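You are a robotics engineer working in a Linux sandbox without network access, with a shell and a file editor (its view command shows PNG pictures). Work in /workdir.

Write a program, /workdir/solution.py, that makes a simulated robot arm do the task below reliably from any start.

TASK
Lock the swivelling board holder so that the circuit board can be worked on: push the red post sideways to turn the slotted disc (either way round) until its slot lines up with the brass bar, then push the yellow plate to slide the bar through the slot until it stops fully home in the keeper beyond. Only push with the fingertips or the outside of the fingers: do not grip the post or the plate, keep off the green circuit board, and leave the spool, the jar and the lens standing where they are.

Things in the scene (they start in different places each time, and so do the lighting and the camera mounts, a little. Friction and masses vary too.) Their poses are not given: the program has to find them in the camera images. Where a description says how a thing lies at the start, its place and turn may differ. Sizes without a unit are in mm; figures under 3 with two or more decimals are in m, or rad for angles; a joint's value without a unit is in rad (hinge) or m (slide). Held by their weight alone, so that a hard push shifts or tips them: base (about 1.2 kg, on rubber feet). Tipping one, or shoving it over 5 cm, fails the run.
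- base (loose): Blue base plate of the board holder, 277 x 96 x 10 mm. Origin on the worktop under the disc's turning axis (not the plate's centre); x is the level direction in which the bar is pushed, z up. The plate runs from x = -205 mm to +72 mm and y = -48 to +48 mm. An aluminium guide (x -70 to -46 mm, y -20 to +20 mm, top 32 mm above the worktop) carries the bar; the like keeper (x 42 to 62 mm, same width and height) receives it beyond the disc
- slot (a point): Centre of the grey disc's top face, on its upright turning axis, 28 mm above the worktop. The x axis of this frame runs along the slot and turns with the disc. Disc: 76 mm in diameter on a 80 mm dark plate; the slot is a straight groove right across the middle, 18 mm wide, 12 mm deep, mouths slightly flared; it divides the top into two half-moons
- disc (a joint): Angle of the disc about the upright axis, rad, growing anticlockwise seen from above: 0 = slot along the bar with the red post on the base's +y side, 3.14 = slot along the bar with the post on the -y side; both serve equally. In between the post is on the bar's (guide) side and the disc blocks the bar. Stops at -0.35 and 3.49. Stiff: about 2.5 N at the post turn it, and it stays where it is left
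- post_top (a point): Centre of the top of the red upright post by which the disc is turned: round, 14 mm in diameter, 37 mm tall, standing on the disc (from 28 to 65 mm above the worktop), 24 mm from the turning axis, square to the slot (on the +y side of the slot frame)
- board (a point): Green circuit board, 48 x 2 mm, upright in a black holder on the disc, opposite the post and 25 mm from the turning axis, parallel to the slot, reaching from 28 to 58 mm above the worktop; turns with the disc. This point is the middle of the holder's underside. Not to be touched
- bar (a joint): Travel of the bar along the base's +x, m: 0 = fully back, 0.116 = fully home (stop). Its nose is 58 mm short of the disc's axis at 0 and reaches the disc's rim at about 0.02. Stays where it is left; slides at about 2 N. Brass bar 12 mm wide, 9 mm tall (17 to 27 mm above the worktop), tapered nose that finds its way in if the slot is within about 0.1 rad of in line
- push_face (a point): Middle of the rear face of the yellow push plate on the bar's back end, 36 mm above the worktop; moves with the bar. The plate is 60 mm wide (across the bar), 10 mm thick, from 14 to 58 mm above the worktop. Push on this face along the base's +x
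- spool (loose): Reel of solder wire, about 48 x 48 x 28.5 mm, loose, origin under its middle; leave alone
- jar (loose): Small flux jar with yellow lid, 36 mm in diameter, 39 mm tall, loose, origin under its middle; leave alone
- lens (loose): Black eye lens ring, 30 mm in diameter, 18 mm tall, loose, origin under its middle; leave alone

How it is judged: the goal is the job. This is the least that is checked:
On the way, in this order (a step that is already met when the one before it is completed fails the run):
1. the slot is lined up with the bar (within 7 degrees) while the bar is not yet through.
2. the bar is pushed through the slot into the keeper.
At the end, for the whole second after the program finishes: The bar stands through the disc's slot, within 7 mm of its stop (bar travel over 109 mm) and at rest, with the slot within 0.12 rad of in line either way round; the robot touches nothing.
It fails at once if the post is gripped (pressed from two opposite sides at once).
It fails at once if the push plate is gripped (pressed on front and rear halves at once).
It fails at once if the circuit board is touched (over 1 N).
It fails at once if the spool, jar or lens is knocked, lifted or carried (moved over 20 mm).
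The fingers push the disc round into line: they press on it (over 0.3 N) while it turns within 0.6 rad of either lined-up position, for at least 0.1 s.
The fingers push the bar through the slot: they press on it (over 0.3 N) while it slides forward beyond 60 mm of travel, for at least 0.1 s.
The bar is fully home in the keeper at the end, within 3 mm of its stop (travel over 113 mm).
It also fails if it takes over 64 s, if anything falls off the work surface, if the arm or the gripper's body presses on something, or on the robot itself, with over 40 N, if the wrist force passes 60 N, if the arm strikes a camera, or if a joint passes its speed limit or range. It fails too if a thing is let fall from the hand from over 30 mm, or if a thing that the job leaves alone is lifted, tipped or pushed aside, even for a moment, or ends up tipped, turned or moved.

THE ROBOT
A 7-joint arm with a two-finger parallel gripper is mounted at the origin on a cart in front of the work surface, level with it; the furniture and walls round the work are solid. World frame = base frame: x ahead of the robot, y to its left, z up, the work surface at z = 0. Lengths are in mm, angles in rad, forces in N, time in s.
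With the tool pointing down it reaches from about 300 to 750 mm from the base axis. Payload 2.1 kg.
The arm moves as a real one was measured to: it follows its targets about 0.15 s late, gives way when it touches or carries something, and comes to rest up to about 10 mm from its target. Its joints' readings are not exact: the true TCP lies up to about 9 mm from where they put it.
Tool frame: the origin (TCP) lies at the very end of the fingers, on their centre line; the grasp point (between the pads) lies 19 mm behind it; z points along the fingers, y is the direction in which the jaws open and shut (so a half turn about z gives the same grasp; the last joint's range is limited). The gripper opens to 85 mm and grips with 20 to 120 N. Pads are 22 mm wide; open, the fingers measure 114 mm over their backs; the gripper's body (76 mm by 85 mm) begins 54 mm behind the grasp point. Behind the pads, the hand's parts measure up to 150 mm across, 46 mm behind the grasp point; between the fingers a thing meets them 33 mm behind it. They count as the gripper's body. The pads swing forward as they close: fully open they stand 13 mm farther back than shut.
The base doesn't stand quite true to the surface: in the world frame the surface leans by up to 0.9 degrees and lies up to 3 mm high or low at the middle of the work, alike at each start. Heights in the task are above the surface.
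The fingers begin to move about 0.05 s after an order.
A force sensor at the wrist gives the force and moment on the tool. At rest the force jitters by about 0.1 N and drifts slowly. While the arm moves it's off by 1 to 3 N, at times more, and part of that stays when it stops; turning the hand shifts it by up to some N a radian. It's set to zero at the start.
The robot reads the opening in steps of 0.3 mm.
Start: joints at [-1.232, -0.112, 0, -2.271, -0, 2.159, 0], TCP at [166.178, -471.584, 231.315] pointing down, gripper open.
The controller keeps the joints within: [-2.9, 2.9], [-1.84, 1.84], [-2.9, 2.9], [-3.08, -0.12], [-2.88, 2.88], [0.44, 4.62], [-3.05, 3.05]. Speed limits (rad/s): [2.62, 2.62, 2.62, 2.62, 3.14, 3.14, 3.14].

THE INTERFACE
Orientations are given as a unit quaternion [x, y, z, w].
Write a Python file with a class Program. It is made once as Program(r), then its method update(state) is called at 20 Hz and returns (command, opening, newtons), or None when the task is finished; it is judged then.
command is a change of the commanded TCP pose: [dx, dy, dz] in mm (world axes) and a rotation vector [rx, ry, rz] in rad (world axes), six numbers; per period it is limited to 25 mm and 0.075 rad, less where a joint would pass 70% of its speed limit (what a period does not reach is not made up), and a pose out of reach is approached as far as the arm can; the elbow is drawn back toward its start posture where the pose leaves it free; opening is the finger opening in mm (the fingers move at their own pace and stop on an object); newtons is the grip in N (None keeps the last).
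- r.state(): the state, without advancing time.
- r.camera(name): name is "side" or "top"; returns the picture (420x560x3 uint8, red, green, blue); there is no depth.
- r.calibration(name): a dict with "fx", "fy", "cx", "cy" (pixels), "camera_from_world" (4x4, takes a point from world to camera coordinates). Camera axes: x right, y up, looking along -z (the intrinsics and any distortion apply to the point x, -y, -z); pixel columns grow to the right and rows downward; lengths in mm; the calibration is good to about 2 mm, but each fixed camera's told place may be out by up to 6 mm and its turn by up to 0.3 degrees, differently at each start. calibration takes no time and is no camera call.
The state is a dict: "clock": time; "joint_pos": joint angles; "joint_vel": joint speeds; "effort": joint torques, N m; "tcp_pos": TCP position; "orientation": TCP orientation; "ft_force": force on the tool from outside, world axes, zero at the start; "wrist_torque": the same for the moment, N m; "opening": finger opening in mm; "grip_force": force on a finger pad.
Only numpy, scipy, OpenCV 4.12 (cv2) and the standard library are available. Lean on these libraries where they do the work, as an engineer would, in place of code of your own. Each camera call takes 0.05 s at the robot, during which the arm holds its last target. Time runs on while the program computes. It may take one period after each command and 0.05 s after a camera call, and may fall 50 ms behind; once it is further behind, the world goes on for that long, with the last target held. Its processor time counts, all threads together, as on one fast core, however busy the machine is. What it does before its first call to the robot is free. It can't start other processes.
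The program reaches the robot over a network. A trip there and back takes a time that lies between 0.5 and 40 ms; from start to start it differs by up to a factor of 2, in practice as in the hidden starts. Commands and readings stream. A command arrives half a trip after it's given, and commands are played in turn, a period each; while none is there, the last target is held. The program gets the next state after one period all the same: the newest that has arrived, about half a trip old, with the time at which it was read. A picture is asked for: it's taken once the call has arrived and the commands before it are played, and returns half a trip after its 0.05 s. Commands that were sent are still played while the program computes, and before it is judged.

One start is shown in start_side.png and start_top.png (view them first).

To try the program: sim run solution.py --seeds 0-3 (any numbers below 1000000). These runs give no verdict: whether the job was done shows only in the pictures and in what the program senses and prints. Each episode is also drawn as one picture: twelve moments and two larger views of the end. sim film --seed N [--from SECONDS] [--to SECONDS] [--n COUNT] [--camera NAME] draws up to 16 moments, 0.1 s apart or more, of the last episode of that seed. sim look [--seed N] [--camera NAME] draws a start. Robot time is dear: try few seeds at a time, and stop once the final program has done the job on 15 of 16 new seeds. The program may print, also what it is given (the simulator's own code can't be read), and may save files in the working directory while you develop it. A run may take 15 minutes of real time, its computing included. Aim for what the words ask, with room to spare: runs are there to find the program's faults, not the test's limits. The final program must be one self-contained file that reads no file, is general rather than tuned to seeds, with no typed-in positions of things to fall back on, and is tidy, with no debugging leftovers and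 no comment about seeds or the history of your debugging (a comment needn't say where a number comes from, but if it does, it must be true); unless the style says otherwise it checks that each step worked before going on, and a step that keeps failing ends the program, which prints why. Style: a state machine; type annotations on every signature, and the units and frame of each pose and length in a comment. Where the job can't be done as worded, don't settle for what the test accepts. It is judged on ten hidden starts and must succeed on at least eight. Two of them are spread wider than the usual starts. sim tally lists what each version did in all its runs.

View /workdir/start_side.png

View /workdir/start_top.png

```bash
cd /workdir; ls -la; sim --help; sim run --help; sim look --help; sim film --help; nproc; python3 -V
```

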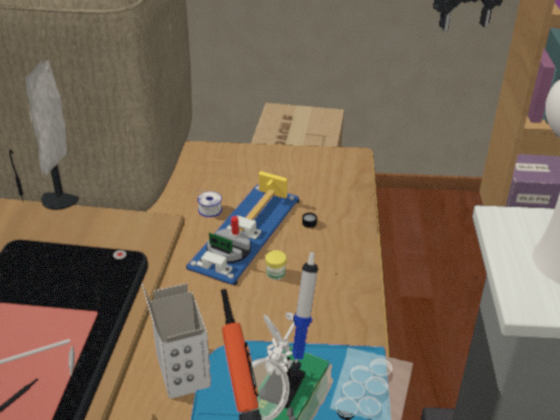

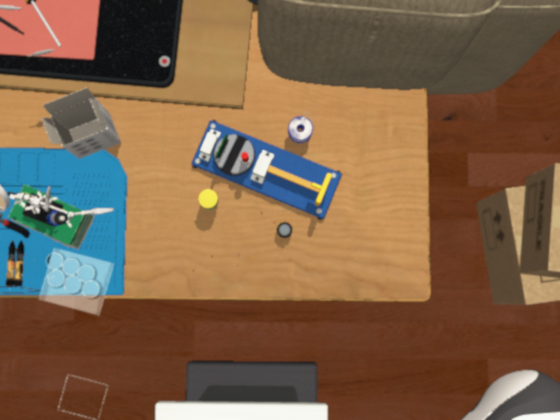

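```text
total 632
drwxr-xr-x  3 agent agent   4096 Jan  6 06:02 .
drwxr-xr-x 23 root  root    4096 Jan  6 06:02 ..
drwxr-xr-x  2 agent agent   4096 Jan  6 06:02 pics
-rw-r--r--  1 agent agent 345733 Jan  1  1970 start_side.png
-rw-r--r--  1 agent agent 282727 Jan  1  1970 start_top.png
usage: sim [-h] {run,look,film,tally} ...

positional arguments:
  {run,look,film,tally}

options:
  -h, --help            show this help message and exit
usage: sim run [-h] [--seeds SEEDS] [--film] program

positional arguments:
  program

options:
  -h, --help     show this help message and exit
  --seeds SEEDS
  --film
usage: sim look [-h] [--seed SEED] [--camera CAMERA]

options:
  -h, --help       show this help message and exit
  --seed SEED
  --camera CAMERA
usage: sim film [-h] [--seed SEED] [--from START] [--to STOP] [--n N]
                [--camera CAMERA]

options:
  -h, --help       show this help message and exit
  --seed SEED
  --from START
  --to STOP
  --n N
  --camera CAMERA
4
Python 3.13.15
```

```bash
cd /workdir; for s in 0 1 2; do sim look --seed $s --camera top; done; ls -la pics; sim tally
cat > grab.py <<'E'
import numpy as np, cv2, pickle, time, os
class Program:
    def __init__(s, r):
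        s.r=r
        d={}
        for n in ('top','side'):
            d[n]=[r.camera(n) for _ in range(3)]
            d[n+'_cal']=r.calibration(n)
        d['state']=r.state()
        print(d['top_cal'], d['side_cal'], d['state'])
        k=len([f for f in os.listdir('/workdir/data')])
        pickle.dump(d,open(f'/workdir/data/s{time.time_ns()}.pkl','wb'))
    def update(s,st): return None
E
mkdir -p data; time sim run grab.py --seeds 0-1; ls data
```

```text
picture: /workdir/pics/look_1.png
picture: /workdir/pics/look_2.png
picture: /workdir/pics/look_3.png
total 840
drwxr-xr-x 2 agent agent   4096 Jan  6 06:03 .
drwxr-xr-x 3 agent agent   4096 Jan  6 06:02 ..
-rw-r--r-- 1 agent agent 281466 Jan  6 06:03 look_1.png
-rw-r--r-- 1 agent agent 280145 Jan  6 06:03 look_2.png
-rw-r--r-- 1 agent agent 284095 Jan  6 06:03 look_3.png
no runs yet
seed 0: ran (1.73 s)
  peaks (forces smoothed over 0.04 s; joint_speed as a share of its limit): {'wrist_N': 0.06, 'joint_speed': 0.0}
  printed:
    {'fx': 735.71351331799, 'fy': 735.71351331799, 'cx': 274.93444422115095, 'cy': 198.8991625402143, 'camera_from_world': array([[ 2.65162170e-03, -9.99990287e-01, -3.52070521e-03,
            -5.24700513e+01],
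           [ 9.91099504e-01,  2.15941623e-03,  1.33105633e-01,
            -5.44541072e+02],
           [-1.33096738e-01, -3.84231498e-03,  9.91095603e-01,
            -1.31117685e+03],
           [ 0.00000000e+00,  0.00000000e+00,  0.00000000e+00,
             1.00000000e+00]])} {'fx': 732.310132433669, 'fy': 732.310132433669, 'cx': 274.30608344797025, 'cy': 193.01197560917626, 'camera_from_world': array([[-9.97900835e-01, -6.23094776e-02, -1.76480278e-02,
             5.15822256e+02],
           [ 2.23532926e-02, -5.87171361e-01,  8.09153955e-01,
            -1.13873846e+02],
           [-6.07803768e-02,  8.07060916e-01,  5.87331613e-01,
            -1.27330047e+03],
           [ 0.00000000e+00,  0.00000000e+00,  0.00000000e+00,
             1.00000000e+00]])} {'clock': 0.425, 'joint_pos': array([-1.23200230e+00, -1.12455848e-01,  7.15096020e-05, -2.27206784e+00,
            5.58745189e-06,  2.15913077e+00,  1.13266733e-06]), 'joint_vel': array([-0.00040766,  0.00102253,  0.00024922, -0.00010855, -0.00039015,
            0.0012423 ,  0.00121583]), 'effort': array([ -0.24301325, -26.67824964,  -0.33917198,  23.00992283,
             0.66395417,   2.43422264,   0.03268648]), 'tcp_pos': array([ 166.05420229, -471.12795865,  231.16207293]), 'orientation': array([ 8.16214694e-01, -5.77748661e-01, -1.97363381e-04, -1.37631741e-04]), 'ft_force': array([-0.04603917, -0.04726519,  0.00099573]), 'wrist_torque': array([ 0.01322973, -0.00945247,  0.01133537]), 'grip_force': 0.0, 'opening': 85.34}
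seed 1: ran (1.73 s)
  peaks (forces smoothed over 0.04 s; joint_speed as a share of its limit): {'wrist_N': 0.06, 'joint_speed': 0.0}
  printed:
    {'fx': 735.71351331799, 'fy': 735.71351331799, 'cx': 274.93444422115095, 'cy': 198.8991625402143, 'camera_from_world': array([[-1.92343712e-02, -9.99814529e-01, -9.72681048e-04,
            -5.86321219e+01],
           [ 9.93892633e-01, -1.92261608e-02,  1.08663653e-01,
            -5.12755275e+02],
           [-1.08662200e-01,  1.12333651e-03,  9.94078098e-01,
            -1.31940719e+03],
           [ 0.00000000e+00,  0.00000000e+00,  0.00000000e+00,
             1.00000000e+00]])} {'fx': 732.310132433669, 'fy': 732.310132433669, 'cx': 274.30608344797025, 'cy': 193.01197560917626, 'camera_from_world': array([[-9.98863298e-01, -4.57710880e-02, -1.33086477e-02,
             5.14081814e+02],
           [ 1.68058909e-02, -5.99438601e-01,  8.00244291e-01,
            -1.07747559e+02],
           [-4.46057691e-02,  7.99110988e-01,  5.99526442e-01,
            -1.29998214e+03],
           [ 0.00000000e+00,  0.00000000e+00,  0.00000000e+00,
             1.00000000e+00]])} {'clock': 0.425, 'joint_pos': array([-1.23200363e+00, -1.12454528e-01,  8.05683055e-05, -2.27206202e+00,
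            1.42233633e-06,  2.15912750e+00,  7.76666051e-06]), 'joint_vel': array([ 0.00058124,  0.0001461 , -0.00054018,  0.00093637, -0.0006722 ,
            0.00024938,  0.00095281]), 'effort': array([-2.33129926e-01, -2.66757557e+01, -3.53496054e-01,  2.29907776e+01,
            6.67309836e-01,  2.41269872e+00,  2.19641328e-02]), 'tcp_pos': array([ 166.05746864, -471.12831482,  231.1637629 ]), 'orientation': array([ 8.16215663e-01, -5.77747292e-01, -1.98157979e-04, -1.35447274e-04]), 'ft_force': array([-0.00919916,  0.05889229, -0.08924149]), 'wrist_torque': array([-0.00466192, -0.00011816,  0.00124179]), 'grip_force': 0.0, 'opening': 85.34}
2 run
s1799215413341315101.pkl
s1799215413830348402.pkl

real	0m12.777s
user	0m0.061s
sys	0m0.025s
```

```bash
cd /workdir; sim run grab.py --seeds 2-11 | grep seed; i=0; for f in $(ls data/*.pkl); do mv $f data/seed$i.pkl; i=$((i+1)); done
cat > mont.py <<'E'
import pickle, cv2, numpy as np
for n in ('top','side'):
    ims=[pickle.load(open(f'data/seed{i}.pkl','rb'))[n][0][:,:,::-1] for i in range(12)]
    cv2.imwrite(f'pics/m_{n}.png',np.vstack([np.hstack(ims[i:i+3]) for i in range(0,12,3)]))
E
python3 mont.py
```

View /workdir/pics/m_top.png

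View /workdir/pics/m_side.png

```text
seed 2: ran (1.69 s)
seed 3: ran (1.69 s)
seed 4: ran (1.73 s)
seed 5: ran (1.69 s)
seed 6: ran (1.72 s)
seed 7: ran (1.7 s)
seed 8: ran (1.67 s)
seed 9: ran (1.69 s)
seed 10: ran (1.68 s)
seed 11: ran (1.71 s)
```

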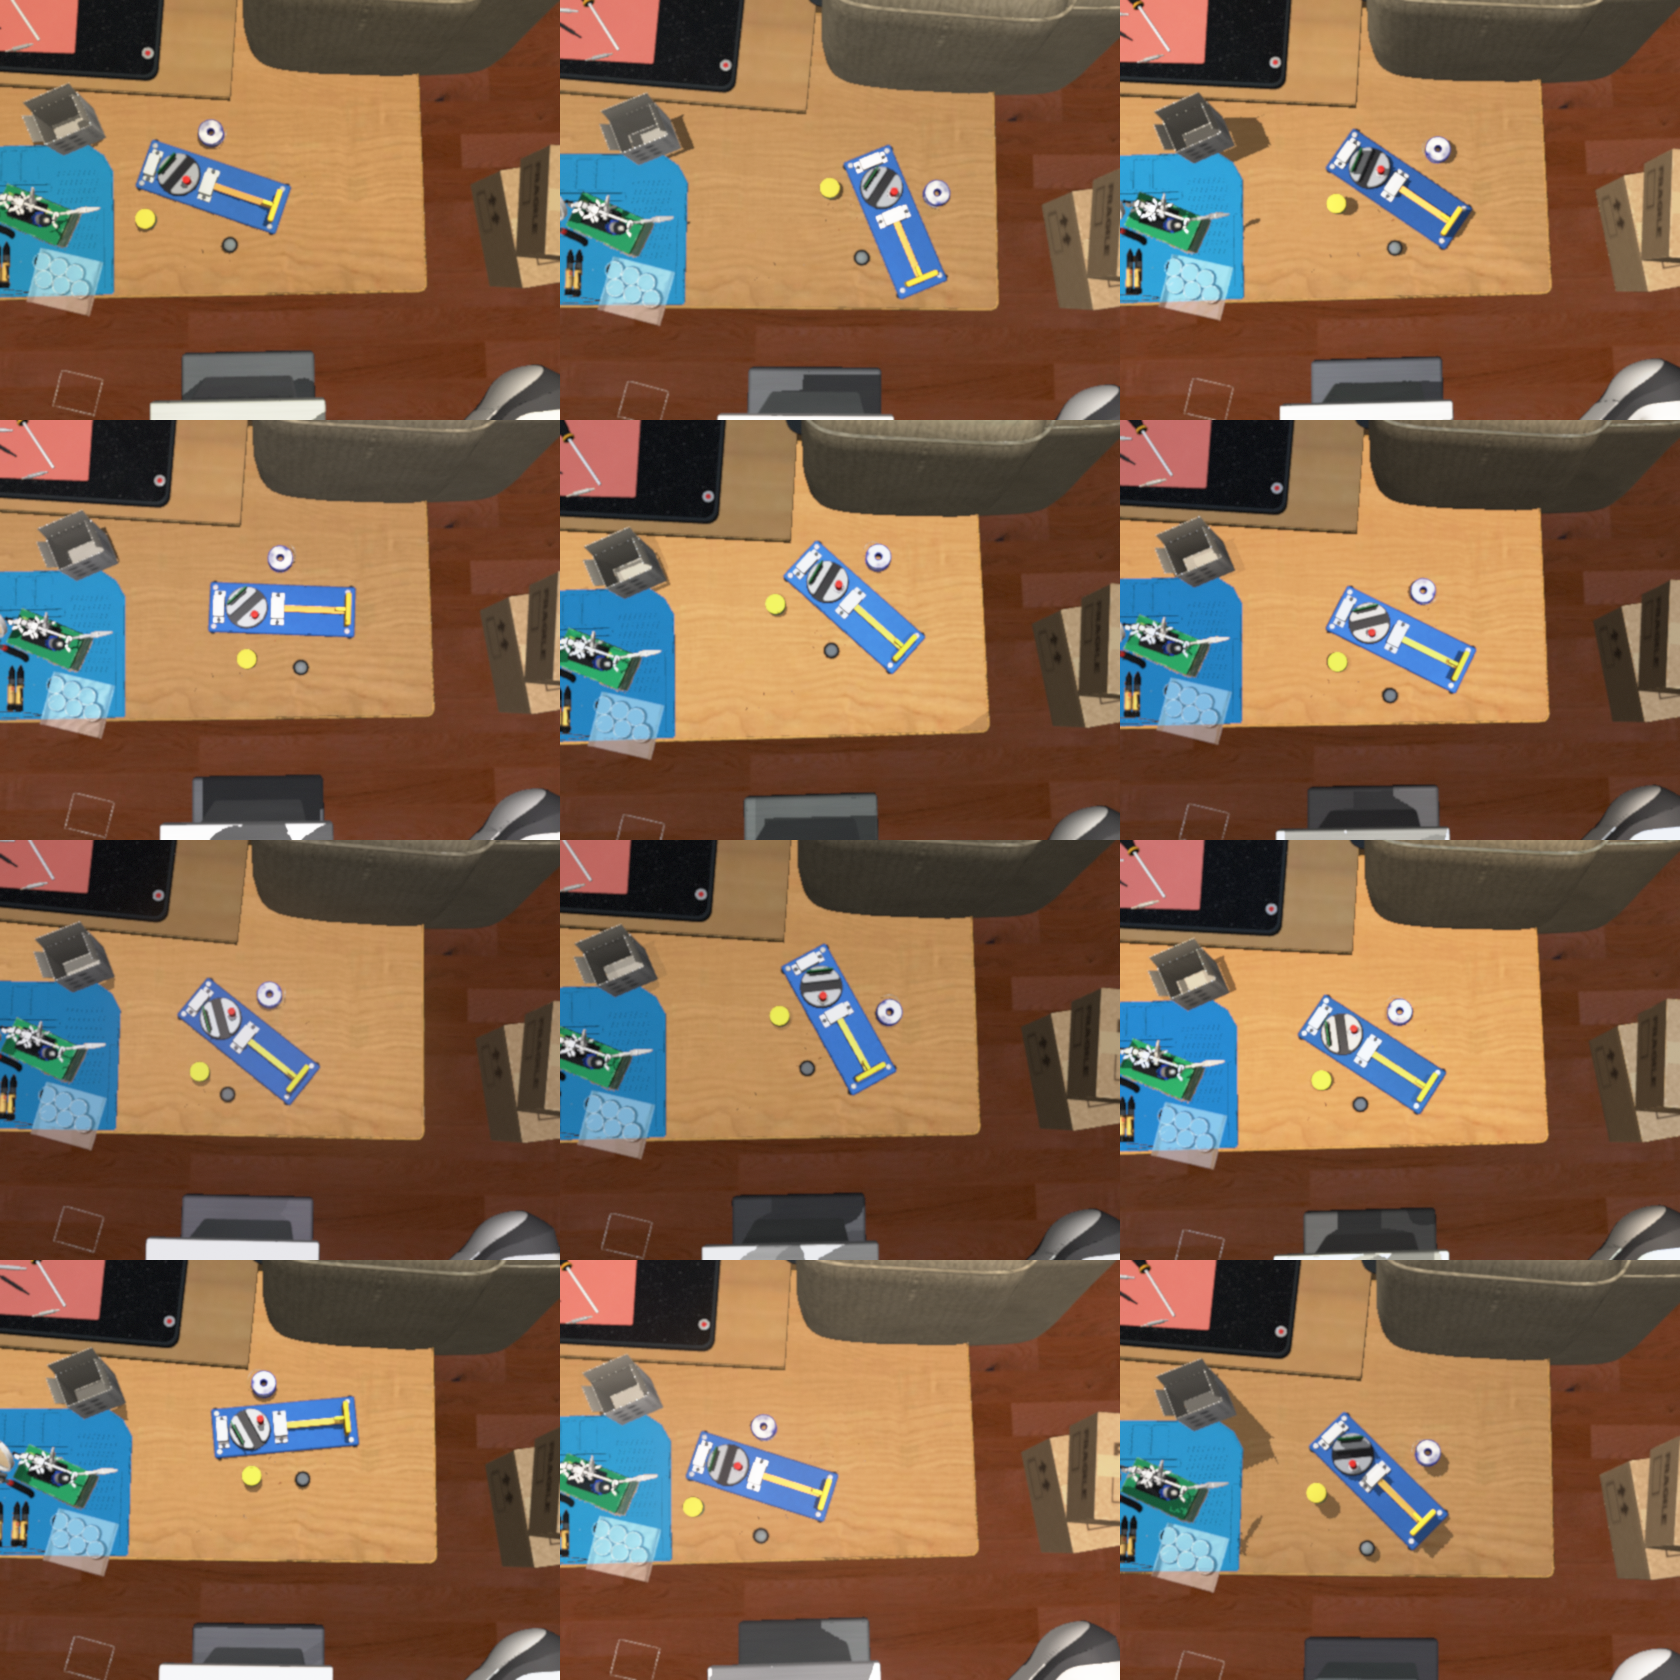

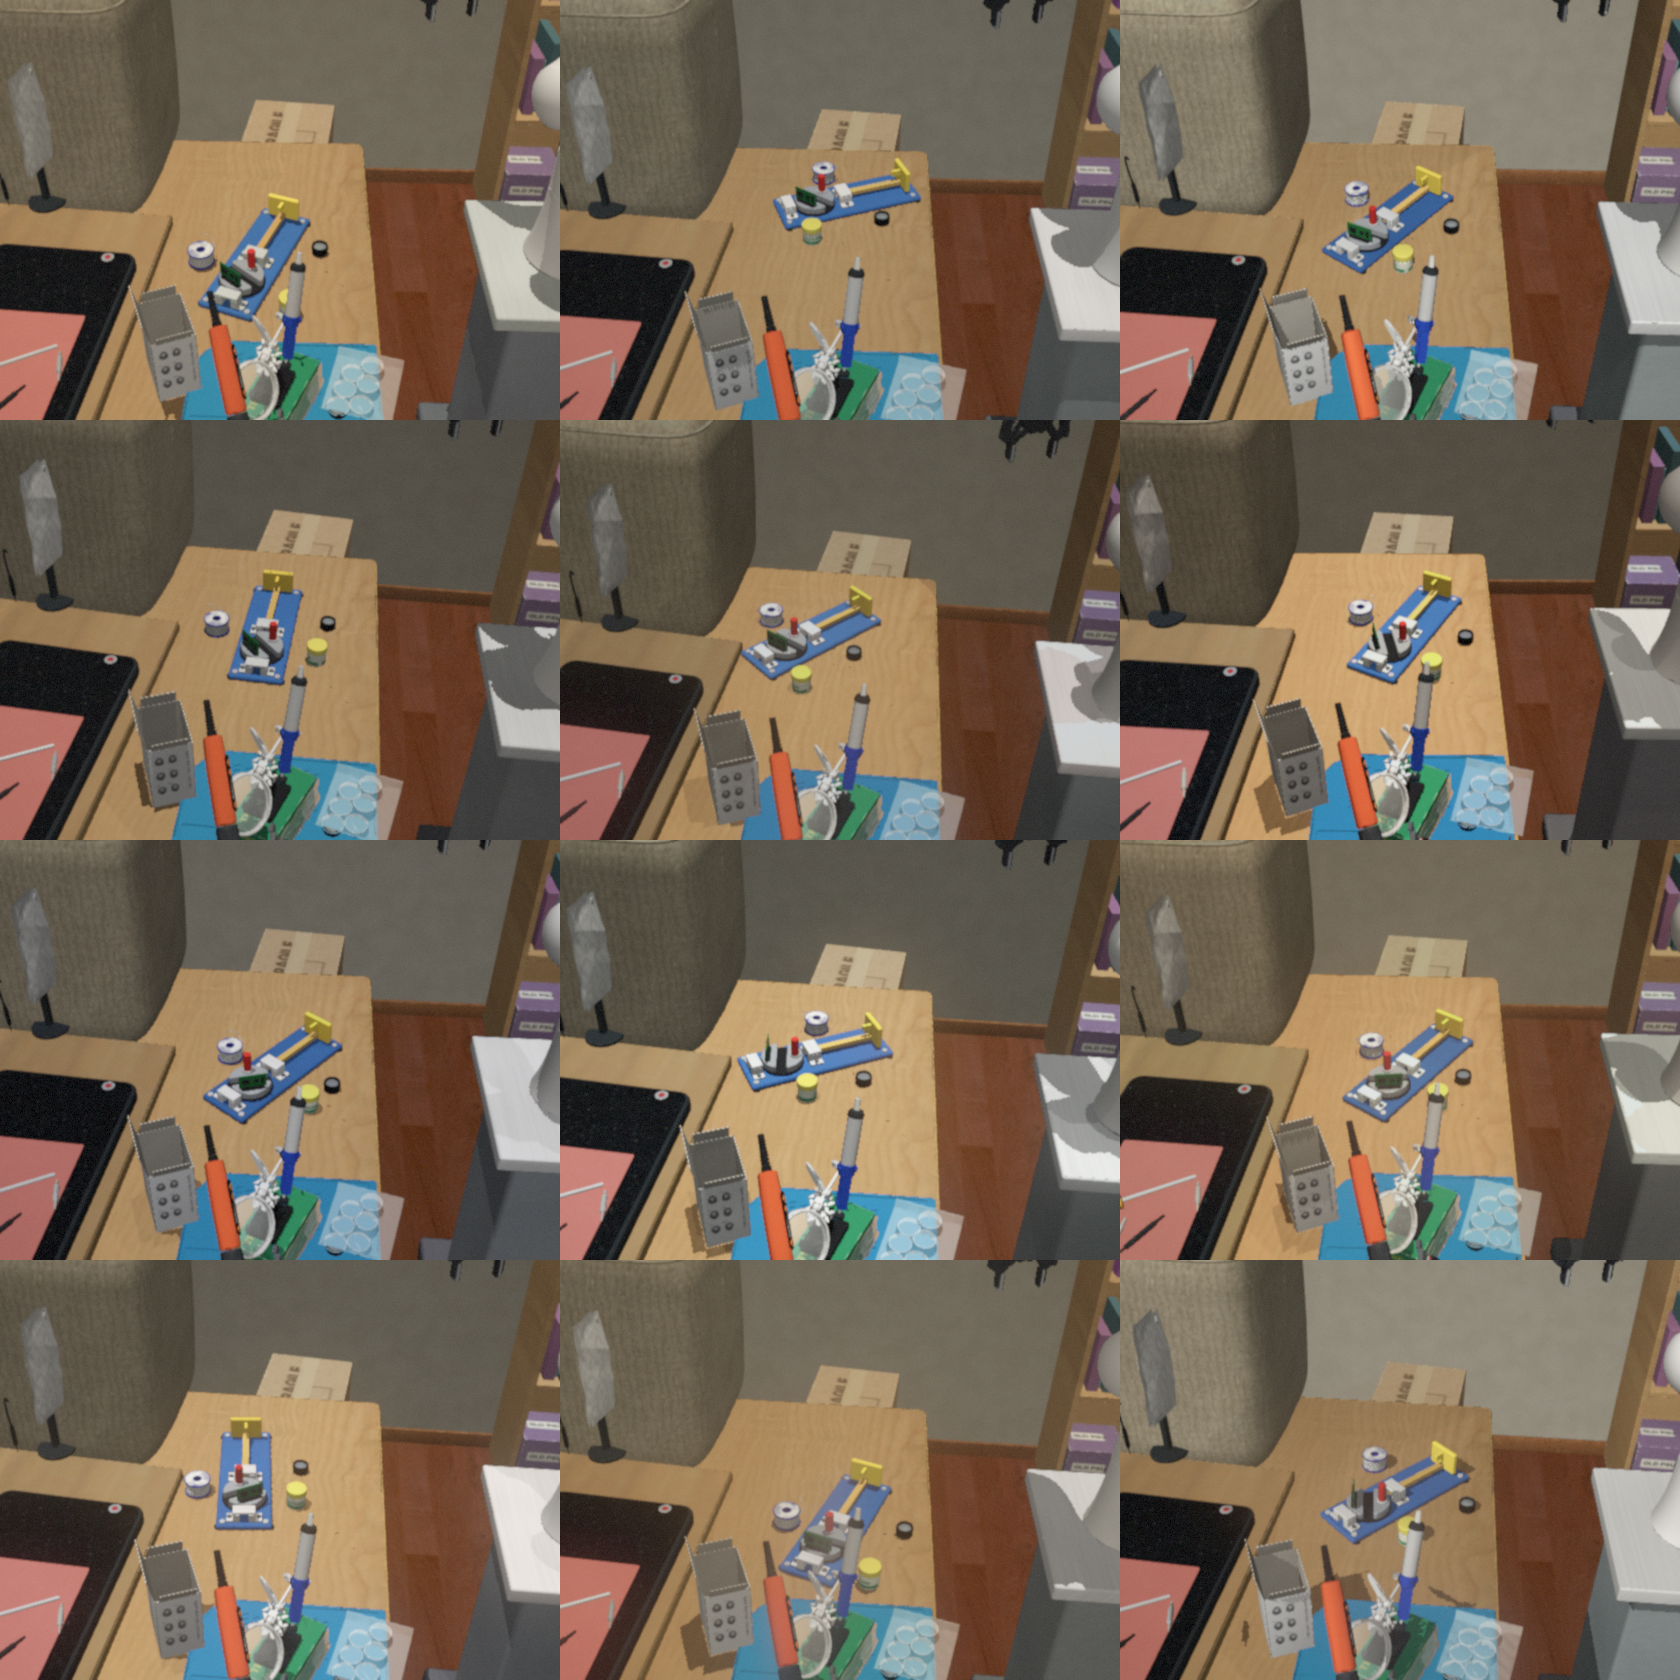

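```bash
cd /workdir; cat > z.py <<'E'
import pickle, cv2, numpy as np
out=[]
for i,(cx,cy),(sx,sy) in [(2,(275,190),(270,220)),(3,(282,188),(265,205)),(10,(205,215),(275,260))]:
    d=pickle.load(open(f'data/seed{i}.pkl','rb'))
    a=np.mean(d['top'],0).astype(np.uint8)[cy-65:cy+65,cx-85:cx+85,::-1]
    b=np.mean(d['side'],0).astype(np.uint8)[sy-65:sy+65,sx-85:sx+85,::-1]
    out.append(cv2.resize(np.hstack([a,b]),None,fx=5,fy=5,interpolation=cv2.INTER_CUBIC))
    print(np.std(np.array(d['top'],float),0).mean())
    for n in('top','side'): print(np.linalg.inv(d[n+'_cal']['camera_from_world'])[:3,3])
cv2.imwrite('pics/z.png',np.vstack(out))
E
python3 z.py
```

View /workdir/pics/z.png

```text
0.5171475057889496
[ 351.20760362  -74.68008264 1395.9903973 ]
[462.43310451 992.74634831 867.53289765]
0.5291273931593515
[ 366.49121926  -75.07857462 1391.00605206]
[439.40812242 990.30820697 864.0635532 ]
0.4993031477649755
[ 354.14666966  -72.49573745 1397.51820841]
[ 454.50240719 1013.15936105  849.15051816]
```

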